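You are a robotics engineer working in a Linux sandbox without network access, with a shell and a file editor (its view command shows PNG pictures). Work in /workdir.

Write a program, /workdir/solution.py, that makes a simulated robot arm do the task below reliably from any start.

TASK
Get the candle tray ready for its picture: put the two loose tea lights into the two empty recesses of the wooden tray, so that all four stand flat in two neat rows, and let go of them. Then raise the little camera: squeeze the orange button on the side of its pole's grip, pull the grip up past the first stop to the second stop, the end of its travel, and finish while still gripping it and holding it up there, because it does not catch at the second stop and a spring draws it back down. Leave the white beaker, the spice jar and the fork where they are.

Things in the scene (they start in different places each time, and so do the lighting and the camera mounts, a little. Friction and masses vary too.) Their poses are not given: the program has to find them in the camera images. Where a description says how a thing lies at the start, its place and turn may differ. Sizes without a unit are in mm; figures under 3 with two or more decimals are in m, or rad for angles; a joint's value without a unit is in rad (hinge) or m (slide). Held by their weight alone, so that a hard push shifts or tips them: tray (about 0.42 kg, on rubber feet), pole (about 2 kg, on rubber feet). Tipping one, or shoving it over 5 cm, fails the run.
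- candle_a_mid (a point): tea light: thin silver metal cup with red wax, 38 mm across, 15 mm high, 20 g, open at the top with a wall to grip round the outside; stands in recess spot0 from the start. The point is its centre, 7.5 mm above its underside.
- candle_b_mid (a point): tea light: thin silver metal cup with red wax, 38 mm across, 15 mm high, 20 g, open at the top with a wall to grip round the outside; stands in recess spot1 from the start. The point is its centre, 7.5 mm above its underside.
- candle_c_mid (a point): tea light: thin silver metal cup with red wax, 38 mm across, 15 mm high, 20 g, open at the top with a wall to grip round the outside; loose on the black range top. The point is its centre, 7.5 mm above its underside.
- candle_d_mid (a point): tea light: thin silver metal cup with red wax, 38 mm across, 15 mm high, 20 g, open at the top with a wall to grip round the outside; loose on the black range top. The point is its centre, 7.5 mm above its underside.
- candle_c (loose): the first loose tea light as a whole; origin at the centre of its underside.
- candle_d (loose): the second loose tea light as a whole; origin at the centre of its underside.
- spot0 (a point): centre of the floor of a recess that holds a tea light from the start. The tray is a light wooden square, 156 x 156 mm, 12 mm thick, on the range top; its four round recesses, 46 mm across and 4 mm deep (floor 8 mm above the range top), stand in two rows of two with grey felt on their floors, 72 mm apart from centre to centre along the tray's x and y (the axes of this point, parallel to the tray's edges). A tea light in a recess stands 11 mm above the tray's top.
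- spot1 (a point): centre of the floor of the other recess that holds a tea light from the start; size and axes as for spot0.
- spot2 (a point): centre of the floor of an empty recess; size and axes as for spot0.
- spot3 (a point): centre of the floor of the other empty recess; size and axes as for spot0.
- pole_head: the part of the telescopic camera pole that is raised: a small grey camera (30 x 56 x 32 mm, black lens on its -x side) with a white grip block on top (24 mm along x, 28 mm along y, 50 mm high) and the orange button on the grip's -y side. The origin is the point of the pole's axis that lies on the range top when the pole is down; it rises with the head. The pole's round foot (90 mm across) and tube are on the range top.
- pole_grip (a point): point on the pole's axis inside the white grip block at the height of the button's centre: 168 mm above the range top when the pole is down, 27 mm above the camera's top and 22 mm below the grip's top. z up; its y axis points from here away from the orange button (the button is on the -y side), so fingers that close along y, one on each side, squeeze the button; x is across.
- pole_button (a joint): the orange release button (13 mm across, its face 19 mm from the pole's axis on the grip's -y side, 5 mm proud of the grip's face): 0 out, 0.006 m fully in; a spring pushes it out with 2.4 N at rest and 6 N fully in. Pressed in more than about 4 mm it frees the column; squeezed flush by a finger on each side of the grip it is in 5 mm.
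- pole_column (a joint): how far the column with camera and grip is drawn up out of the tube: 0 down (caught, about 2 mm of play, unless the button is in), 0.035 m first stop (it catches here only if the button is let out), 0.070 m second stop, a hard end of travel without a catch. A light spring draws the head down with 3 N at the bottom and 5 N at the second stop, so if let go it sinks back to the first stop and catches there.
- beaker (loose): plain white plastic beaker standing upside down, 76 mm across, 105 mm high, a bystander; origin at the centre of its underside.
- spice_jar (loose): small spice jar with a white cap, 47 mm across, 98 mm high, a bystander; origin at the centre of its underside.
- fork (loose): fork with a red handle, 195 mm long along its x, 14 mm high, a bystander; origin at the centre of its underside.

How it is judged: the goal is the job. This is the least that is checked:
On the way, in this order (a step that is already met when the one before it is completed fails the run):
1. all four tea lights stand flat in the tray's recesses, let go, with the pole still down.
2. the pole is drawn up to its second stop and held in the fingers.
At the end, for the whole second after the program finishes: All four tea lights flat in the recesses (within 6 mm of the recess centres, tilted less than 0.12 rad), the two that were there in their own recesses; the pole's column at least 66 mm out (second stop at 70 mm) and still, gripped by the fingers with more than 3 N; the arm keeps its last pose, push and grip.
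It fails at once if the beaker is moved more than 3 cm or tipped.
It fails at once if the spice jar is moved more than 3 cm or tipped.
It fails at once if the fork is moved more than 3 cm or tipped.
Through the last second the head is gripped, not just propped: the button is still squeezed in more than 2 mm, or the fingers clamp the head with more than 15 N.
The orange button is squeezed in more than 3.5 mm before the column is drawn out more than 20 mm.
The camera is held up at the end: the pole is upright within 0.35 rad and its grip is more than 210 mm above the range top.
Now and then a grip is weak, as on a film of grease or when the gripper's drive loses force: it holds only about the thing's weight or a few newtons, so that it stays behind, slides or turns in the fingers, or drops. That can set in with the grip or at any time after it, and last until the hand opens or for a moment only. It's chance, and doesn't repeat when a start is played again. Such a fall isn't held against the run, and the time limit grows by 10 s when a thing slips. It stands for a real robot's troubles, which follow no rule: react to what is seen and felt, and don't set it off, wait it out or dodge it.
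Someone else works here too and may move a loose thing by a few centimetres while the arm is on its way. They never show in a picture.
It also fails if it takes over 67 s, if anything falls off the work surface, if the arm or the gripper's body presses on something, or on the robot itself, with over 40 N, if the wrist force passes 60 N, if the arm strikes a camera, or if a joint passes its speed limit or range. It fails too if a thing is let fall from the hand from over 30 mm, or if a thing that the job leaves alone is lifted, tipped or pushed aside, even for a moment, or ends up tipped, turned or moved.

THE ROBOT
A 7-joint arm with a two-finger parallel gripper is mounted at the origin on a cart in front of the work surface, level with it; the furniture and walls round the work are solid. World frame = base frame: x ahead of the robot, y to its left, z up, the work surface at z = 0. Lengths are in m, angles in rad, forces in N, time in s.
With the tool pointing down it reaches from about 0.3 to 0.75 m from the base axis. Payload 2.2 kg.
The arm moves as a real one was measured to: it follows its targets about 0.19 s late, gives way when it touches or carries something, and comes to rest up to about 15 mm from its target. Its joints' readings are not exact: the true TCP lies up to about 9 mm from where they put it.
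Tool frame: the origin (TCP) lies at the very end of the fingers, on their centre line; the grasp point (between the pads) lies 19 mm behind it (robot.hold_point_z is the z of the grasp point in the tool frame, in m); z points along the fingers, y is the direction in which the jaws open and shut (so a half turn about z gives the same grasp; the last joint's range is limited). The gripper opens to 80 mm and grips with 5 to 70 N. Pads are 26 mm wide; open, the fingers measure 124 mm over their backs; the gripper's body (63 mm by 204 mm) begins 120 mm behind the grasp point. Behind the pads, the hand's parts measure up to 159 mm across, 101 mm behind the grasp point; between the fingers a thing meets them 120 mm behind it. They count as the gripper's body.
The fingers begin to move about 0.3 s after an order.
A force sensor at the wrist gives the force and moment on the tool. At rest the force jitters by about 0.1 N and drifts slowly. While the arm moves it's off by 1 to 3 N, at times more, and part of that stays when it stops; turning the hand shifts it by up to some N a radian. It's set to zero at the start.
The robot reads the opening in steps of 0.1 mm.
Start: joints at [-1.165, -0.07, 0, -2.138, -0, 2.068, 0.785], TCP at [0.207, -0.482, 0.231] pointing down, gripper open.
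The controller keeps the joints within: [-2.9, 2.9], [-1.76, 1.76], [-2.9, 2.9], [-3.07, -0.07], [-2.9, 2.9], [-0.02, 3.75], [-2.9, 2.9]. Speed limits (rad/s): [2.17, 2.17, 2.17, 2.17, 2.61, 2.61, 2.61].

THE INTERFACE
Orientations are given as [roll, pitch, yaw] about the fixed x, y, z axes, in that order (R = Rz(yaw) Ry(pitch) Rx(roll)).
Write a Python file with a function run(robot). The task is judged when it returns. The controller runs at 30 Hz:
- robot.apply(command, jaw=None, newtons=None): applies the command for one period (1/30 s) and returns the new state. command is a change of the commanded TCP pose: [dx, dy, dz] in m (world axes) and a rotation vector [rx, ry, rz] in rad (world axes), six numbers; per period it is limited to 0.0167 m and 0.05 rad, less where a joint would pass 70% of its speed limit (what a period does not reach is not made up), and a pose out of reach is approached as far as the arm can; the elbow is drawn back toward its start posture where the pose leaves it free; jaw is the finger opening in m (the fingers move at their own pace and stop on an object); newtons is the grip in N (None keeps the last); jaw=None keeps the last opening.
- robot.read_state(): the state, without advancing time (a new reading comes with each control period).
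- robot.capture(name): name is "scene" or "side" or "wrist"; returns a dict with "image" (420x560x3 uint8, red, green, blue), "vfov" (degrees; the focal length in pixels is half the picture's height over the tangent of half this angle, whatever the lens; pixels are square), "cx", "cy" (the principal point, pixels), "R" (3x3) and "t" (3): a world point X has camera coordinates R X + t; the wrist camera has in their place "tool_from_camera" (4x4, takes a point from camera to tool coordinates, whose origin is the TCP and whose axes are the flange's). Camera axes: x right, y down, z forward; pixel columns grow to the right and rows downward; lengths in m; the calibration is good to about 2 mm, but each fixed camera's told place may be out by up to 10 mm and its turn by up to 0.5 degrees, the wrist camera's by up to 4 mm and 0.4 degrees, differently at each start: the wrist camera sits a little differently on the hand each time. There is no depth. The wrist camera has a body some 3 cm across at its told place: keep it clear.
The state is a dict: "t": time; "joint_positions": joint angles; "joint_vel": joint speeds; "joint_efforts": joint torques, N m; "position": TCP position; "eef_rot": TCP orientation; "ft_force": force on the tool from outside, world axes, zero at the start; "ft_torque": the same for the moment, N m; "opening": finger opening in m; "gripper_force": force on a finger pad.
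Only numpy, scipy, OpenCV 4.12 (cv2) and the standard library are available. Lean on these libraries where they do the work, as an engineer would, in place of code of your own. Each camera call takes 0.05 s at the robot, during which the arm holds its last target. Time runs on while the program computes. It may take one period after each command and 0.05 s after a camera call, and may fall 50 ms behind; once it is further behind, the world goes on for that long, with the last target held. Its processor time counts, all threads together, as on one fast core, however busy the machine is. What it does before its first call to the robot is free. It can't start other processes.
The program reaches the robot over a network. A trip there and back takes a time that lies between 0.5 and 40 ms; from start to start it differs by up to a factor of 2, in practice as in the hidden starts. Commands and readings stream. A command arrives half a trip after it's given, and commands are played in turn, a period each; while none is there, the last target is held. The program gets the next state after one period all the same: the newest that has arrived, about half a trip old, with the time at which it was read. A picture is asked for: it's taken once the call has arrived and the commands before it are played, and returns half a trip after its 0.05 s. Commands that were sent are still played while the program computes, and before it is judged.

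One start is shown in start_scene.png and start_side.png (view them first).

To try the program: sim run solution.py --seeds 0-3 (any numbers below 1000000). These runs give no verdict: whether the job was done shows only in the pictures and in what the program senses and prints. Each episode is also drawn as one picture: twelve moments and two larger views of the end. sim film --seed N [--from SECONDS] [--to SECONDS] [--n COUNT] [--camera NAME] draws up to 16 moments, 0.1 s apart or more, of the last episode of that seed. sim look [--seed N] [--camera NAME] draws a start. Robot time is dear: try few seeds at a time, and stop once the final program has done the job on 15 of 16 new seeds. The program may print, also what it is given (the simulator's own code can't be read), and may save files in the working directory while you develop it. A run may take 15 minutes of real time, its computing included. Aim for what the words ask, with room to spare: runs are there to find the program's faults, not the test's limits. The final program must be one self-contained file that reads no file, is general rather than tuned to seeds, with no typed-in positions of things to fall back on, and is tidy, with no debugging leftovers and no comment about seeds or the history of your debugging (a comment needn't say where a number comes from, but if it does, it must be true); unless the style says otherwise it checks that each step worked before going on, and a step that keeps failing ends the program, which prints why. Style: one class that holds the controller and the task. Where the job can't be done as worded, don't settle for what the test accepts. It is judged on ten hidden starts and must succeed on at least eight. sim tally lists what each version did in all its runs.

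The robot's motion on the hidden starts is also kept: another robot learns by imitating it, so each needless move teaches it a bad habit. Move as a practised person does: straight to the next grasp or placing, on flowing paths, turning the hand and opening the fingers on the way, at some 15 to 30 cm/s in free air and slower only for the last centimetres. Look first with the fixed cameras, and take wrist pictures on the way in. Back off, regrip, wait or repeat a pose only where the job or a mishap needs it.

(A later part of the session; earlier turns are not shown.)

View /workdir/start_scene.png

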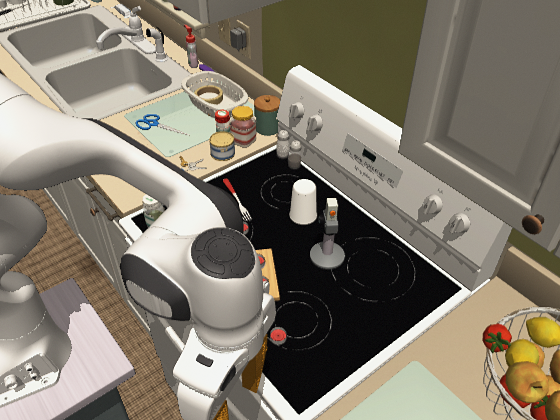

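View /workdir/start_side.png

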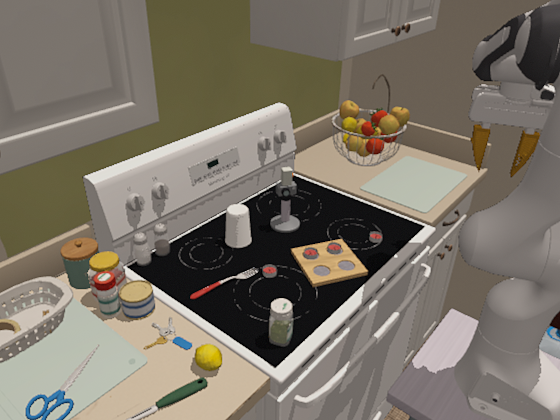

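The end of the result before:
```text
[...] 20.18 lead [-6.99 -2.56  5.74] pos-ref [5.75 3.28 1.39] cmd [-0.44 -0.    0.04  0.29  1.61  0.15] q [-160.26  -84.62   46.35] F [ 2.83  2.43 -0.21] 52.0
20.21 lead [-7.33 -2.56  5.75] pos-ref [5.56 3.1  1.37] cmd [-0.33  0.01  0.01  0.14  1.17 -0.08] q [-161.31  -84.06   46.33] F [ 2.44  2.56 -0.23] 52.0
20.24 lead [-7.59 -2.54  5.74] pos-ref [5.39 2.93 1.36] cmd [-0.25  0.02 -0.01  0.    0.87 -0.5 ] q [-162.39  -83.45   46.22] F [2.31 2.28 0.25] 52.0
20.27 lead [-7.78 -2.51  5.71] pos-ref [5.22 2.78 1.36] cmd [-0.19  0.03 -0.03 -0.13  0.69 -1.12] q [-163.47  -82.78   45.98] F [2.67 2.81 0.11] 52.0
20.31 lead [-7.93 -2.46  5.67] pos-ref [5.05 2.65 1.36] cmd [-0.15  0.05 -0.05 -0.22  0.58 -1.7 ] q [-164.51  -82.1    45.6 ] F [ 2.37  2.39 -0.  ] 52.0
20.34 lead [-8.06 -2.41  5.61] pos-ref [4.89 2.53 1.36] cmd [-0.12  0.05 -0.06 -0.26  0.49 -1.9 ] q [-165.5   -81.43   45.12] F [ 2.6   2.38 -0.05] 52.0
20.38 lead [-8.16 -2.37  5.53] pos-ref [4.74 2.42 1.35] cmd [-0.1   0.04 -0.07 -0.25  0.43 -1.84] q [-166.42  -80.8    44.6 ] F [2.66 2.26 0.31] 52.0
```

```bash
cd /workdir && cat dev/arm.py; python3 - <<'E'
import pickle,numpy as np
np.set_printoptions(precision=2,suppress=True,linewidth=240)
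for key,a,b in (('e7bfa92a',16.4,28.4),):
  D=pickle.load(open(f'data/run_{key}.pkl','rb'));C=np.cumsum([l['cmd'] for l in D['log']],0);p0=D['log'][0]['s']['position']
  for l,c in [(l,c) for l,c in zip(D['log'],C) if a<l['s']['t']<b][::8]:
    s=l['s'];print('%.2f'%s['t'],'sent',((p0+c[:3])*1e3).round(1),'pos',(s['position']*1e3).round(1),'q',(s['joint_positions']*1e3).round(0),'tau',s['joint_efforts'])
  print()
E
```

```text
"""Offline arm model, fitted to recorded runs."""
import pickle,numpy as np,sys
from scipy.spatial.transform import Rotation as Ro
from dyn import DH,load
MASS=[4.97,.65,3.23,3.59,1.23,1.67,1.7];COM=[(0,0,-.05),(0,-.03,0),(.028,.039,-.067),(-.053,.104,.027),(-.012,.041,-.038),(.06,-.014,-.01),(0,0,.13)]
INER=[.03,.02,.03,.025,.025,.004,.008]
Q0=np.array([-1.165,-.07,0,-2.138,0,2.068,.785])
def kin(q,dyn=False):
    T=np.eye(4);ax=[];o=[];cm=[]
    for (a,d,al),t,c0 in zip(DH,q,COM):
        ca,sa=np.cos(al*np.pi/2),np.sin(al*np.pi/2);c,s=np.cos(t),np.sin(t)
        T=T@np.array([[c,-s,0,a],[s*ca,c*ca,-sa,-sa*d],[s*sa,c*sa,ca,ca*d],[0,0,0,1]]);ax.append(T[:3,2]);o.append(T[:3,3]);cm.append(T[:3,:3]@c0+T[:3,3])
    ax=np.array(ax);o=np.array(o);p=T[:3,3]+.312*T[:3,2];R=T[:3,:3]@Ro.from_euler('z',-np.pi/4).as_matrix()
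    J=np.vstack([np.cross(ax,p-o).T,ax.T])
    if not dyn: return p,R,J
    Jf=np.vstack([np.cross(ax,T[:3,3]+.107*T[:3,2]-o).T,ax.T]);M=np.zeros((7,7))
    for i in range(7):
        v=np.cross(ax[:i+1],cm[i]-o[:i+1]);M[:i+1,:i+1]+=MASS[i]*v@v.T+INER[i]*ax[:i+1]@ax[:i+1].T
    return p,R,J,Jf,M
def ik(q,p,R,k):
    J=kin(q)[2];q=q+k*(np.eye(7)-np.linalg.pinv(J)@J)@((Q0-q)*[0,0,1,0,0,0,0])
    for _ in range(2):
        a,b,J=kin(q);q=q+np.linalg.pinv(J)@np.r_[p-a,Ro.from_matrix(R@b.T).as_rotvec()]
    return q
P0=dict(kq=[40,30,50,25,35,25,10],dq=[4,6,5,5,3,2,1],kx=[400,15],dx=[37,2],fr=[.8,.8,.6,.8,.5,.4,.3],arm=[.3,.3,.3,.3,.1,.1,.1],tau=[.03],vs=[.003])
X0=np.log(np.concatenate(list(P0.values())));X0=np.r_[X0,0]
def unpack(X):
    E=np.exp(X);out={};i=0
    for k,v in P0.items(): out[k]=E[...,i:i+len(v)];i+=len(v)
    out['load']=X[...,-1:];return out
def mats(P,Jf,M):
    I=np.eye(7);A=Jf[:3].T@Jf[:3];B=Jf[3:].T@Jf[3:]
    K=P['kq'][...,None]*I+P['kx'][...,0,None,None]*A+P['kx'][...,1,None,None]*B
    D=P['dq'][...,None]*I+P['dx'][...,0,None,None]*A+P['dx'][...,1,None,None]*B
    return K,D,M+P['arm'][...,None]*I,P['load']*Jf[2]
def step(P,K,D,M,g,q,v,u,qd,h,ext=0):
    u=u+(qd-u)*(1-np.exp(-h/P['tau']))
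    rhs=(M@v[...,None])[...,0]+h*((K@(u-q)[...,None])[...,0]+g+ext);A=M+h*D;w=v
    for _ in range(2):
        w=np.linalg.solve(A+h*(P['fr']/np.sqrt(w*w+P['vs']**2))[...,None]*np.eye(7),rhs[...,None])[...,0]
    return q+h*w,w,u
if __name__=='__main__':
    np.set_printoptions(precision=3,suppress=True,linewidth=200)
    keys=sys.argv[1:];runs=[]
    rows=load(keys[0]);print(kin(rows[0][3]['joint_positions'])[1]-Ro.from_euler('xyz',rows[0][3]['eef_rot']).as_matrix())
    best=None
    for k in (.01,.02,.03,.04,.05,.1):
        q=Q0.copy();e=[]
        for t,p,R,s in rows: q=ik(q,p,R.as_matrix(),k);e.append(q[2])
        err=np.std(np.array(e)[:-8]-[r[3]['joint_positions'][2] for r in rows[8:]]);print(k,err)
        if best is None or err<best[0]: best=(err,k)
    k=best[1];N=10**9
    for key in keys:
        rows=load(key);rows=[r for r in rows if r[0]<rows[-1][0]-2.6];q=Q0.copy();R=[]
        for t,p,Rm,s in rows:
            q=ik(q,p,Rm.as_matrix(),k);_,_,J,Jf,M=kin(s['joint_positions'],True);R.append((t,q,np.array(s['joint_positions']),J,Jf,M,np.array(s['ft_force']),s['position'][2]))
        runs.append(R)
    def simulate(X,R,DELAY):
        P=unpack(X);q=np.tile(R[0][2],(len(X),1));v=q*0;u=q.copy();out=[];T=np.array([r[0] for r in R]);h=1/120;t=T[0]
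        for i,(ti,_,qm,J,Jf,M,F,z) in enumerate(R):
            K,D,Mm,g=mats(P,Jf,M);ext=J[:3].T@F if z<.02 and np.linalg.norm(F)>2 else 0
            for _ in range(int(round((ti-t)/h))):
                t+=h;j=max(np.searchsorted(T-1/30,t-DELAY-1e-3)-1,0);q,v,u=step(P,K,D,Mm,g,q,v,u,R[min(j,len(R)-1)][1],h,ext)
            e=(q-qm)@J.T;out.append(np.c_[e[:,:3]*1e3,e[:,3:]*200,(q-qm)*30])
        return np.stack(out,1)
    from multiprocessing import Pool
    X=X0.copy();DELAY=1/30;lam=1.
    def one(a): return simulate(a[0],runs[a[1]],DELAY)
    with Pool(4) as pool:
      f=lambda XX:np.concatenate(pool.map(one,[(XX,i) for i in range(len(runs))]),1)
      for it in range(14):
        r=f(np.vstack([X,X+.02*np.eye(len(X))]));print(it,r[0].std(0)[:6]);r=r.reshape(len(r),-1);Jm=(r[1:]-r[0]).T/.02
        C=[X-np.linalg.solve(Jm.T@Jm+(l+30)*np.eye(len(X)),Jm.T@r[0]+30*(X-X0)) for l in (0,30,300,3000,30000)]
        c=(f(np.array(C))**2).sum((1,2));X=C[np.nanargmin(c)]
    print(unpack(X));pickle.dump((X,k),open('data/arm.pkl','wb'))
16.43 sent [ 630.4 -291.4  245. ] pos [ 610.7 -257.4  242.5] q [ -269.   348.  -153. -1560.    54.  1905.  1407.] tau [ -1.08 -41.21  -1.99  24.32   1.56   1.76  -0.31]
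16.77 sent [ 640.  -325.6  220.9] pos [ 626.9 -305.5  239.5] q [ -337.   472.  -153. -1381.    74.  1852.  1353.] tau [ -1.4  -44.29  -1.59  24.05   1.56   2.06  -0.34]
17.10 sent [ 632.  -333.5  188.9] pos [ 632.1 -325.3  210.4] q [ -362.   530.  -150. -1366.    77.  1899.  1355.] tau [ -2.74 -44.53  -2.93  22.56   0.34   2.97   0.33]
17.37 sent [ 633.1 -336.7  184.6] pos [ 632.4 -324.9  193.7] q [ -362.   541.  -147. -1390.    77.  1932.  1367.] tau [ -4.28 -44.44  -3.25  22.88   0.02   2.86   0.32]
17.63 sent [ 634.6 -340.5  183.1] pos [ 632.5 -324.3  192. ] q [ -367.   543.  -140. -1390.    74.  1932.  1374.] tau [ -5.31 -43.53  -3.59  22.96  -0.01   2.91   0.22]
17.90 sent [ 634.  -341.4  181.8] pos [ 632.7 -324.4  191.6] q [ -376.   543.  -127. -1390.    67.  1934.  1382.] tau [ -5.87 -43.17  -3.8   22.8    0.02   2.87   0.32]
18.17 sent [ 633.  -343.4  180.6] pos [ 632.6 -324.5  191.2] q [ -387.   543.  -113. -1390.    59.  1934.  1386.] tau [ -6.69 -42.9   -4.22  22.75   0.06   2.77   0.03]
18.43 sent [ 631.1 -344.4  179.7] pos [ 633.6 -323.6  191. ] q [ -397.   543.   -99. -1390.    56.  1936.  1386.] tau [ -7.63 -42.47  -4.68  22.54   0.17   2.59   0.35]
18.70 sent [ 629.8 -344.2  178.8] pos [ 632.7 -325.1  190.8] q [ -402.   543.   -94. -1391.    47.  1936.  1395.] tau [ -8.05 -42.19  -4.82  22.46   0.06   2.13   0.19]
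18.97 sent [ 628.3 -347.8  177.6] pos [ 633.8 -323.1  190.7] q [ -414.   543.   -77. -1390.    46.  1936.  1395.] tau [ -9.03 -41.69  -5.48  22.34   0.34   2.12   0.03]
19.30 sent [ 629.3 -346.7  176.5] pos [ 632.4 -325.3  190.5] q [ -417.   543.   -73. -1391.    35.  1936.  1396.] tau [ -9.68 -41.3   -5.64  22.22   0.53   2.1    0.32]
19.57 sent [ 626.8 -349.9  176. ] pos [ 633.4 -323.5  190.6] q [ -427.   542.   -60. -1391.    35.  1936.  1397.] tau [-10.28 -40.95  -6.09  22.18   0.71   1.92   0.04]
19.83 sent [ 626.1 -349.6  179.4] pos [ 632.2 -325.4  190.5] q [ -430.   542.   -57. -1391.    26.  1936.  1397.] tau [-10.38 -41.21  -6.1   22.39   0.21   1.85   0.  ]
20.23 sent [ 624.7 -349.5  179.2] pos [ 633.1 -323.8  190.6] q [ -441.   542.   -42. -1391.    24.  1936.  1397.] tau [-10.94 -41.67  -6.3   22.83   1.1    1.74   0.08]
20.50 sent [ 622.6 -350.8  179.1] pos [ 632.8 -324.2  190.6] q [ -441.   542.   -42. -1391.    22.  1936.  1397.] tau [-11.14 -41.69  -6.86  22.85   0.17   1.39   0.31]
20.77 sent [ 623.9 -347.4  178.9] pos [ 632.5 -324.3  190.5] q [ -442.   542.   -41. -1391.    21.  1935.  1404.] tau [-11.3  -41.59  -6.46  22.69   0.89   1.34   0.3 ]
21.03 sent [ 620.8 -352.   178.7] pos [ 632.8 -323.5  190.6] q [ -447.   541.   -35. -1391.    21.  1935.  1404.] tau [-11.53 -41.58  -6.8   22.62   0.26   1.34   0.22]
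21.30 sent [ 622.9 -347.3  178.5] pos [ 631.6 -324.9  190.5] q [ -447.   541.   -35. -1392.    15.  1934.  1404.] tau [-11.63 -41.56  -6.56  22.52   0.68   1.34   0.32]
21.57 sent [ 621.8 -348.8  178.3] pos [ 632.2 -323.7  190.6] q [ -454.   541.   -26. -1392.    15.  1934.  1406.] tau [-11.77 -41.45  -6.74  22.45   1.04   1.34   0.34]
21.83 sent [ 619.8 -351.5  178.1] pos [ 632.2 -323.6  190.6] q [ -454.   541.   -25. -1392.    15.  1934.  1408.] tau [-11.96 -41.5   -7.14  22.34   0.24   1.34   0.34]
22.10 sent [ 620.6 -349.1  178. ] pos [ 631.9 -324.1  190.6] q [ -454.   541.   -25. -1392.    13.  1934.  1409.] tau [-12.01 -41.44  -6.87  22.22   0.51   1.34   0.32]
22.37 sent [ 619.5 -350.4  177.8] pos [ 632.1 -323.6  190.6] q [ -457.   541.   -22. -1392.    13.  1934.  1411.] tau [-12.13 -41.41  -6.92  22.11   0.58   1.32   0.34]
22.63 sent [ 619.2 -350.2  177.6] pos [ 631.7 -324.2  190.6] q [ -457.   541.   -22. -1392.    10.  1934.  1412.] tau [-12.07 -41.44  -7.05  22.07   0.31   1.34   0.31]
23.03 sent [ 620.  -348.   178.3] pos [ 632.  -323.6  190.6] q [ -461.   540.   -16. -1392.    10.  1934.  1415.] tau [-12.14 -41.54  -6.88  22.03   0.87   1.29   0.29]
23.30 sent [ 617.5 -352.   178.5] pos [ 631.9 -323.7  190.6] q [ -462.   540.   -15. -1392.     8.  1934.  1415.] tau [-12.19 -41.69  -7.32  22.13   0.27   1.3    0.32]
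23.57 sent [ 619.1 -348.4  178.7] pos [ 631.4 -324.4  190.6] q [ -463.   540.   -15. -1393.     6.  1933.  1416.] tau [-12.38 -41.73  -6.99  22.14   0.92   1.24   0.34]
23.83 sent [ 618.5 -349.1  178.8] pos [ 631.6 -323.9  190.6] q [ -465.   540.   -11. -1393.     6.  1933.  1417.] tau [-12.51 -41.75  -7.1   22.09   0.94   1.27   0.32]
24.10 sent [ 617.8 -349.7  178.8] pos [ 631.6 -323.9  190.6] q [ -465.   540.   -11. -1393.     6.  1933.  1418.] tau [-12.61 -41.81  -7.19  22.06   0.72   1.27   0.32]
24.37 sent [ 617.5 -349.7  178.9] pos [ 631.6 -323.8  190.6] q [ -465.   540.   -11. -1393.     6.  1933.  1418.] tau [-12.69 -41.85  -7.21  22.02   0.67   1.27   0.33]
24.63 sent [ 617.  -350.1  179. ] pos [ 631.6 -323.7  190.6] q [ -466.   540.   -10. -1393.     6.  1933.  1418.] tau [-12.78 -41.92  -7.26  21.97   0.64   1.27   0.33]
24.90 sent [ 616.5 -350.3  179. ] pos [ 631.6 -323.7  190.7] q [ -466.   540.   -10. -1393.     6.  1933.  1418.] tau [-12.84 -41.94  -7.31  21.94   0.51   1.28   0.34]
25.17 sent [ 616.1 -350.5  179.1] pos [ 631.6 -323.7  190.7] q [ -466.   540.   -10. -1393.     6.  1933.  1418.] tau [-12.91 -41.99  -7.35  21.91   0.48   1.3    0.33]
25.43 sent [ 615.7 -350.7  179.1] pos [ 631.6 -323.7  190.7] q [ -466.   540.   -10. -1393.     6.  1933.  1418.] tau [-12.96 -42.07  -7.41  21.83   0.42   1.26   0.31]
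25.70 sent [ 615.8 -350.5  179. ] pos [ 631.5 -323.8  190.6] q [ -466.   540.   -10. -1393.     5.  1933.  1420.] tau [-12.81 -42.16  -7.29  21.71   0.38   1.36   0.31]
26.10 sent [ 615.7 -350.7  179.1] pos [ 631.5 -323.6  190.6] q [ -468.   540.    -8. -1393.     5.  1933.  1420.] tau [-12.89 -42.    -7.3   21.82   0.44   1.26   0.23]
26.37 sent [ 616.  -350.2  179.2] pos [ 631.4 -323.9  190.6] q [ -468.   540.    -8. -1393.     4.  1933.  1420.] tau [-12.84 -42.07  -7.26  21.89   0.38   1.26   0.16]
26.63 sent [ 615.8 -350.6  179.3] pos [ 631.5 -323.6  190.7] q [ -469.   540.    -6. -1393.     4.  1933.  1420.] tau [-12.83 -42.09  -7.27  21.92   0.52   1.28   0.13]
26.90 sent [ 615.9 -350.5  179.4] pos [ 631.2 -323.9  190.6] q [ -470.   540.    -6. -1393.     2.  1932.  1420.] tau [-12.73 -42.11  -7.3   21.96   0.34   1.32   0.1 ]
27.17 sent [ 616.4 -349.5  179.5] pos [ 631.2 -323.8  190.7] q [ -471.   540.    -4. -1393.     2.  1932.  1420.] tau [-12.79 -42.1   -7.18  21.98   0.69   1.26   0.07]
27.43 sent [ 615.9 -350.5  179.6] pos [ 631.3 -323.6  190.7] q [ -471.   540.    -3. -1393.     2.  1932.  1420.] tau [-12.79 -42.15  -7.29  22.02   0.52   1.28   0.06]
27.70 sent [ 615.9 -350.6  179.6] pos [ 631.3 -323.6  190.7] q [ -471.   540.    -3. -1393.     2.  1932.  1420.] tau [-12.78 -42.18  -7.27  22.03   0.46   1.3    0.04]
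27.97 sent [ 615.9 -350.6  179.7] pos [ 631.3 -323.6  190.7] q [ -471.   540.    -3. -1393.     2.  1932.  1420.] tau [-12.74 -42.19  -7.28  22.04   0.45   1.31   0.01]
28.23 sent [ 615.9 -350.6  179.8] pos [ 631.3 -323.6  190.7] q [ -471.   540.    -3. -1393.     2.  1932.  1420.] tau [-12.74 -42.22  -7.25  22.06   0.43   1.31  -0.  ]
```

```bash
cd /workdir && python3 - <<'E'
import pickle,numpy as np,cv2
np.set_printoptions(precision=3,suppress=True,linewidth=240)
D=pickle.load(open('data/run_e7bfa92a.pkl','rb'))
ims=[]
for p in D['pics'][:2]:
    c=p['c'];R=np.array(c['R']);print(p['name'],-R.T@c['t'],c['vfov']);ims.append(cv2.resize(c['image'][...,::-1],None,fx=2,fy=2,interpolation=cv2.INTER_CUBIC))
cv2.imwrite('pics/w.png',np.vstack(ims))
E
sim film --seed 46 --from 17 --to 25 --n 2 --camera side; cat dev/off.py
```

View /workdir/pics/w.png

```text
side [-0.106  0.823  0.797] 46.88941860664715
scene [ 0.007 -0.843  1.065] 41.18324193913053
picture: /workdir/pics/part_0_46.png
import sys,pickle,glob,time,cv2,numpy as np
sys.path.insert(0,'/workdir');import solution as S
np.set_printoptions(precision=4,suppress=True,linewidth=200)
class Fake:
    def __init__(s,d): s.d=d
    def read_state(s): return s.d['state']
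    def capture(s,n): return s.d[n]
def draw(T,v,k=2):
    im=cv2.resize(v.image[...,::-1],None,fx=k,fy=k,interpolation=cv2.INTER_CUBIC)
    def dots(P,c):
        for p in T.project(v,P): cv2.circle(im,tuple(np.round((p+.5)*k-.5).astype(int).tolist()),1,c,-1)
    for t in T.things:
        if t.kind=='tray': dots(T.placed(t.pose,T.rectangle(.078,.078,.012,8)[0]),(255,0,0))
        elif t.kind=='fork': dots(T.placed(t.pose,np.array(S.SOLIDS['fork'])[:,[0,1,3]]*[1,1,.5]),(0,255,0))
        elif t.kind=='pole':
            dots(T.placed(t.pose,np.vstack([T.ring(.045,0.005,20),T.rectangle(.015,.028,.141,4)[0],T.rectangle(.012,.014,.19,3)[0]])),(0,255,255));dots(T.placed(t.pose,[(0,-.019,.168)]),(255,0,0))
        else:
            _,_,r,h=S.SOLIDS[t.kind][0];c={'jar':(0,255,0),'beaker':(255,0,255)}.get(t.kind,(255,255,0) if any(t is s for s in T.seated.values()) else (0,255,255))
            dots(T.placed(t.pose,np.vstack([T.ring(r,h),T.ring(r,0)][:1 if t.kind=='candle' else 2])),c)
    return im
if __name__=='__main__':
    tiles=[]
    for f in sorted(glob.glob(sys.argv[1] if len(sys.argv)>1 else 'data/start_*.pkl')):
        d=pickle.load(open(f,'rb'));T=S.CandleTrayTask(Fake(d));t=time.process_time()
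        bm=T.best_match;sc=[]
        def spy(*a): r=bm(*a);sc.append(round(r[1],2));return r
        T.best_match=spy
        try: T.survey()
        except RuntimeError as e: print(e)
        print(f,round(time.process_time()-t,2),T.camera_shift*1000,list(T.seated),len(T.loose_candles()),np.degrees(T.pole.pose[3]),np.array(sc))
        tiles.append(draw(T,T.fixed_view('side'))[260:760,260:900])
    tiles+=[tiles[0]*0]*(-len(tiles)%3)
    for j in range(0,len(tiles),12): cv2.imwrite('pics/survey%d.png'%(j//12),np.vstack([np.hstack(tiles[i:i+3]) for i in range(j,min(j+12,len(tiles)),3)]))
```

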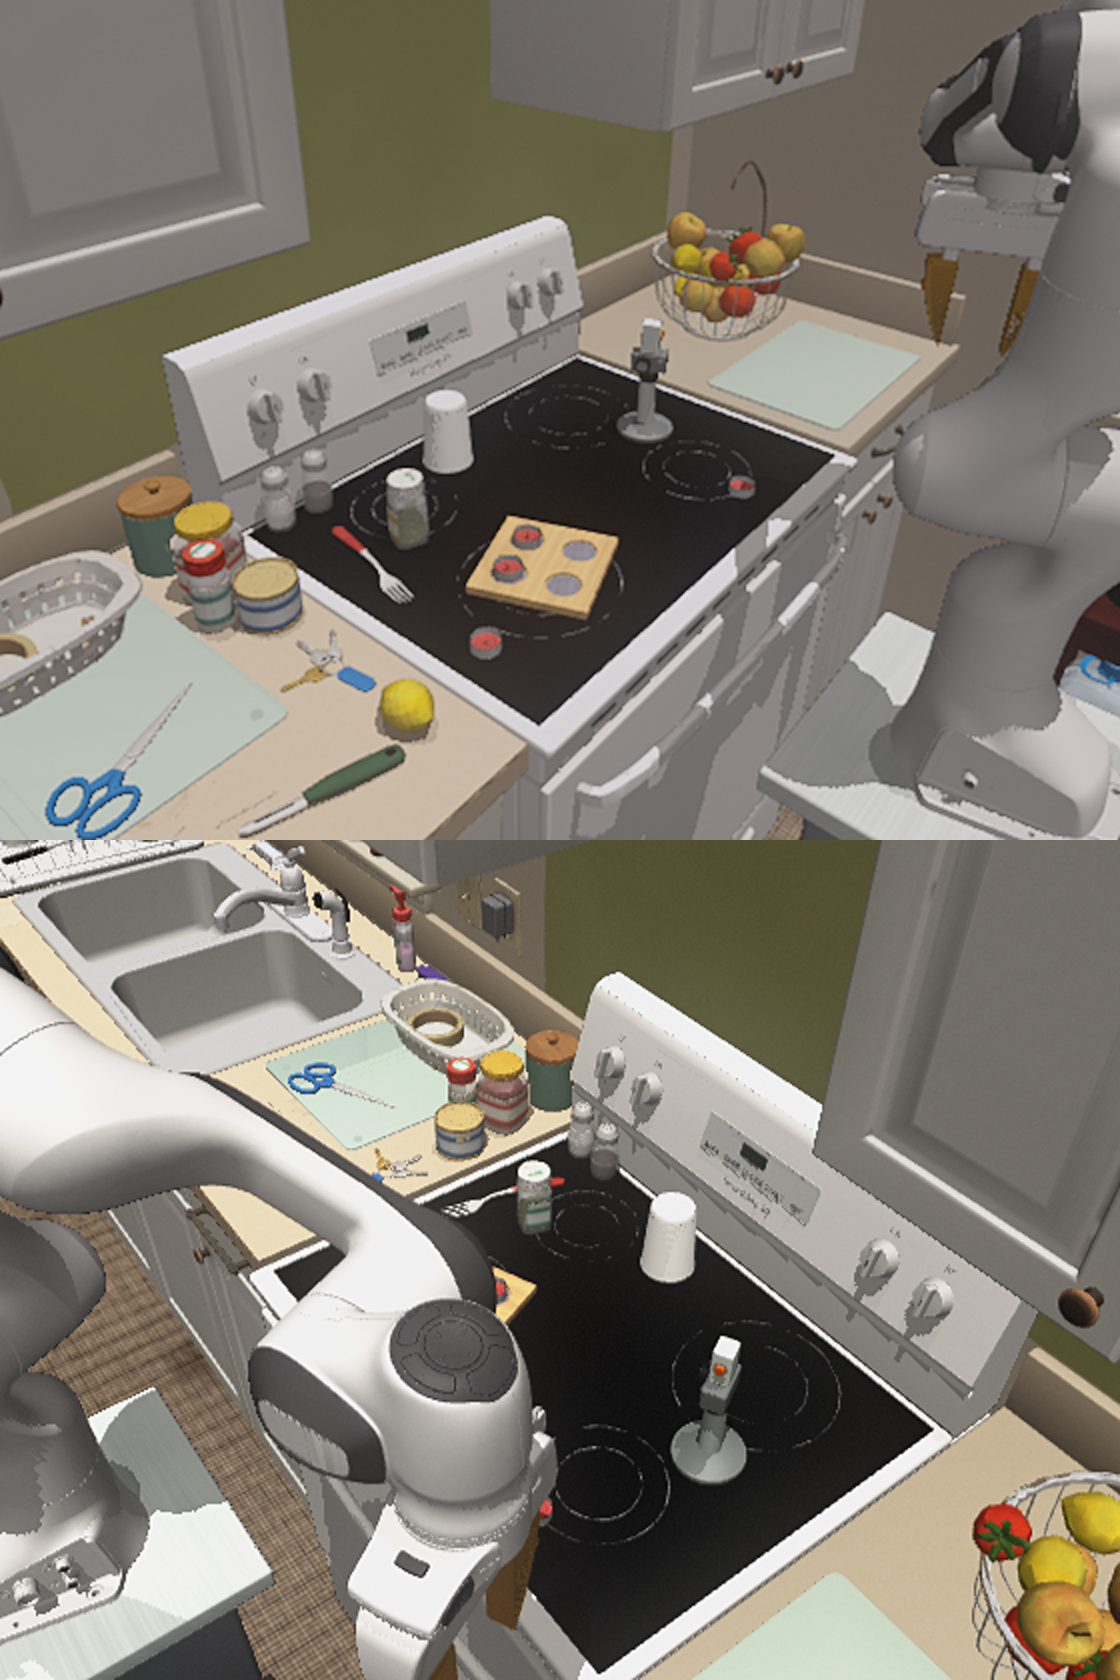

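```bash
cd /workdir && cat > dev/cab.py <<'E'
from off import *
D=pickle.load(open('data/run_e7bfa92a.pkl','rb'))
def view(c): R=np.array(c['R']).T;return S.CandleTrayTask.make_view('side',c,R,-R@c['t'])
a,b=view(D['pics'][0]['c']),view(D['pics'][1]['c'])
def ray(v,p): d=np.linalg.solve(v.matrix,[(p[0]+.5)/2-.5,(p[1]+.5)/2-.5,1]);return d/np.linalg.norm(d)
def tri(pa,pb):
    u,w=ray(a,pa),ray(b,pb);s=np.linalg.lstsq(np.c_[u,-w],b.centre-a.centre,rcond=None)[0];return a.centre+s[0]*u,b.centre+s[1]*w
c=tri((668,129),(812,315));print('right corner',c);z=c[0][2]
for n,p in(('right back',(492,98)),('right far front',(855,72)),('left front',(309,242)),('left along',(0,340))):
    u=ray(a,p);print(n,a.centre+u*(z-a.centre[2])/u[2])
print('knob',tri((776,73),(1080,465)))
rows=[]
for f in sorted(glob.glob('data/start_*.pkl'))+sorted(glob.glob('data/s2/*.pkl')):
    d=pickle.load(open(f,'rb'));T=S.CandleTrayTask(Fake(d));T.survey();r=T.range_top
    print(f[-6:-4],'top x',r[:,0].min().round(3),r[:,0].max().round(3),'y',r[:,1].min().round(3),r[:,1].max().round(3),'pole',T.pole.pose[:2].round(3),round(np.degrees(T.pole.pose[3])),'candles',[c.pose[:2].round(2).tolist() for c in T.loose_candles()])
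    v=T.fixed_view('side');im=cv2.resize(v.image[...,::-1],None,fx=2,fy=2);p=(T.project(v,c[0])*2).astype(int);cv2.circle(im,tuple(p.tolist()),3,(0,0,255),-1);im=cv2.copyMakeBorder(im,100,0,0,0,0);rows.append(im[p[1]+40:p[1]+160,p[0]-100:p[0]+100])
cv2.imwrite('pics/w.png',np.vstack([np.hstack(rows[i:i+6]) for i in range(0,36,6)]))
E
PYTHONPATH=$PYTHONPATH:dev python3 dev/cab.py
```

View /workdir/pics/w.png

View /workdir/pics/part_0_46.png

```text
right corner (array([ 0.6603, -0.3643,  0.464 ]), array([ 0.6508, -0.367 ,  0.452 ]))
right back [ 0.9794 -0.3396  0.464 ]
right far front [ 0.6514 -0.9695  0.464 ]
left front [0.6612 0.2691 0.464 ]
left along [0.6603 0.5672 0.464 ]
knob (array([ 0.6387, -0.6321,  0.5083]), array([ 0.6308, -0.6342,  0.4988]))
00 top x 0.354 0.888 y -0.456 0.252 pole [ 0.546 -0.182] 290 candles [[0.53, -0.29], [0.43, 0.22]]
01 top x 0.348 0.858 y -0.444 0.27 pole [ 0.544 -0.242] 300 candles [[0.65, 0.12], [0.55, 0.2]]
02 top x 0.366 0.888 y -0.432 0.27 pole [ 0.552 -0.328] 300 candles [[0.58, 0.19], [0.49, 0.13]]
03 top x 0.366 0.894 y -0.474 0.252 pole [ 0.592 -0.254] 310 candles [[0.52, -0.37], [0.48, 0.15]]
04 top x 0.36 0.888 y -0.516 0.258 pole [ 0.548 -0.294] 310 candles [[0.55, -0.18], [0.54, 0.19]]
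05 top x 0.354 0.882 y -0.444 0.264 pole [ 0.598 -0.244] 310 candles [[0.44, -0.34], [0.59, 0.13]]
06 top x 0.36 0.888 y -0.462 0.258 pole [ 0.624 -0.198] 300 candles [[0.56, -0.38], [0.4, 0.21]]
07 top x 0.36 0.888 y -0.45 0.264 pole [ 0.496 -0.188] 310 candles [[0.42, -0.29], [0.58, 0.19]]
08 top x 0.354 0.864 y -0.45 0.276 pole [ 0.598 -0.238] 280 candles [[0.41, -0.16], [0.42, 0.17]]
09 top x 0.354 0.882 y -0.414 0.276 pole [ 0.546 -0.184] 330 candles [[0.58, 0.23], [0.45, 0.14]]
10 top x 0.36 0.87 y -0.486 0.24 pole [ 0.534 -0.3  ] 310 candles [[0.42, 0.05], [0.48, 0.21]]
11 top x 0.372 0.894 y -0.462 0.258 pole [ 0.508 -0.238] 290 candles [[0.53, 0.2], [0.45, 0.15]]
12 top x 0.36 0.888 y -0.45 0.264 pole [ 0.678 -0.216] 310 candles [[0.55, -0.31], [0.46, 0.08]]
13 top x 0.354 0.87 y -0.456 0.258 pole [ 0.632 -0.188] 340 candles [[0.59, 0.2], [0.51, 0.22]]
14 top x 0.366 0.888 y -0.45 0.264 pole [ 0.524 -0.38 ] 290 candles [[0.65, 0.19], [0.52, 0.15]]
15 top x 0.354 0.888 y -0.444 0.264 pole [ 0.674 -0.2  ] 290 candles [[0.53, -0.28]]
16 top x 0.366 0.894 y -0.468 0.246 pole [ 0.676 -0.178] 330 candles [[0.61, 0.18], [0.53, 0.17]]
17 top x 0.36 0.888 y -0.468 0.252 pole [ 0.672 -0.264] 300 candles [[0.52, -0.31], [0.44, 0.12]]
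18 top x 0.354 0.876 y -0.456 0.27 pole [ 0.602 -0.27 ] 320 candles [[0.52, -0.21], [0.41, 0.2]]
19 top x 0.366 0.888 y -0.45 0.264 pole [ 0.516 -0.328] 300 candles [[0.43, -0.41], [0.44, 0.21]]
20 top x 0.366 0.888 y -0.558 0.258 pole [ 0.524 -0.326] 320 candles [[0.58, 0.09], [0.45, 0.06]]
21 top x 0.342 0.882 y -0.438 0.264 pole [ 0.472 -0.188] 340 candles [[0.47, -0.36], [0.42, 0.09]]
22 top x 0.354 0.888 y -0.45 0.258 pole [ 0.62  -0.204] 330 candles [[0.51, -0.34], [0.55, 0.1]]
23 top x 0.354 0.882 y -0.462 0.264 pole [ 0.598 -0.282] 300 candles [[0.6, 0.18], [0.5, 0.21]]
24 top x 0.36 0.894 y -0.474 0.252 pole [ 0.664 -0.29 ] 290 candles [[0.52, -0.33], [0.5, 0.22]]
25 top x 0.346 0.89 y -0.456 0.268 pole [ 0.55  -0.344] 290 candles [[0.43, -0.37], [0.49, -0.0]]
26 top x 0.354 0.876 y -0.498 0.264 pole [ 0.466 -0.302] 330 candles [[0.39, -0.16], [0.53, 0.13]]
27 top x 0.34 0.89 y -0.45 0.269 pole [ 0.56 -0.17] 330 candles [[0.43, -0.18], [0.54, 0.22]]
28 top x 0.354 0.888 y -0.444 0.27 pole [ 0.572 -0.318] 330 candles [[0.53, -0.23], [0.64, 0.1]]
29 top x 0.348 0.852 y -0.426 0.27 pole [ 0.512 -0.22 ] 320 candles [[0.4, -0.2], [0.47, 0.15]]
30 top x 0.366 0.888 y -0.492 0.264 pole [ 0.53  -0.278] 290 candles [[0.41, -0.21], [0.57, 0.15]]
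31 top x 0.354 0.888 y -0.468 0.252 pole [ 0.606 -0.346] 310 candles [[0.51, -0.25], [0.39, 0.18]]
32 top x 0.36 0.888 y -0.438 0.264 pole [ 0.508 -0.344] 270 candles [[0.41, -0.25], [0.54, 0.11]]
33 top x 0.348 0.882 y -0.438 0.264 pole [ 0.63  -0.214] 300 candles [[0.63, 0.21], [0.46, 0.18]]
34 top x 0.347 0.889 y -0.461 0.262 pole [ 0.62 -0.24] 300 candles [[0.53, -0.3], [0.4, 0.14]]
35 top x 0.348 0.858 y -0.438 0.264 pole [ 0.67 -0.21] 300 candles [[0.51, -0.28]]
```

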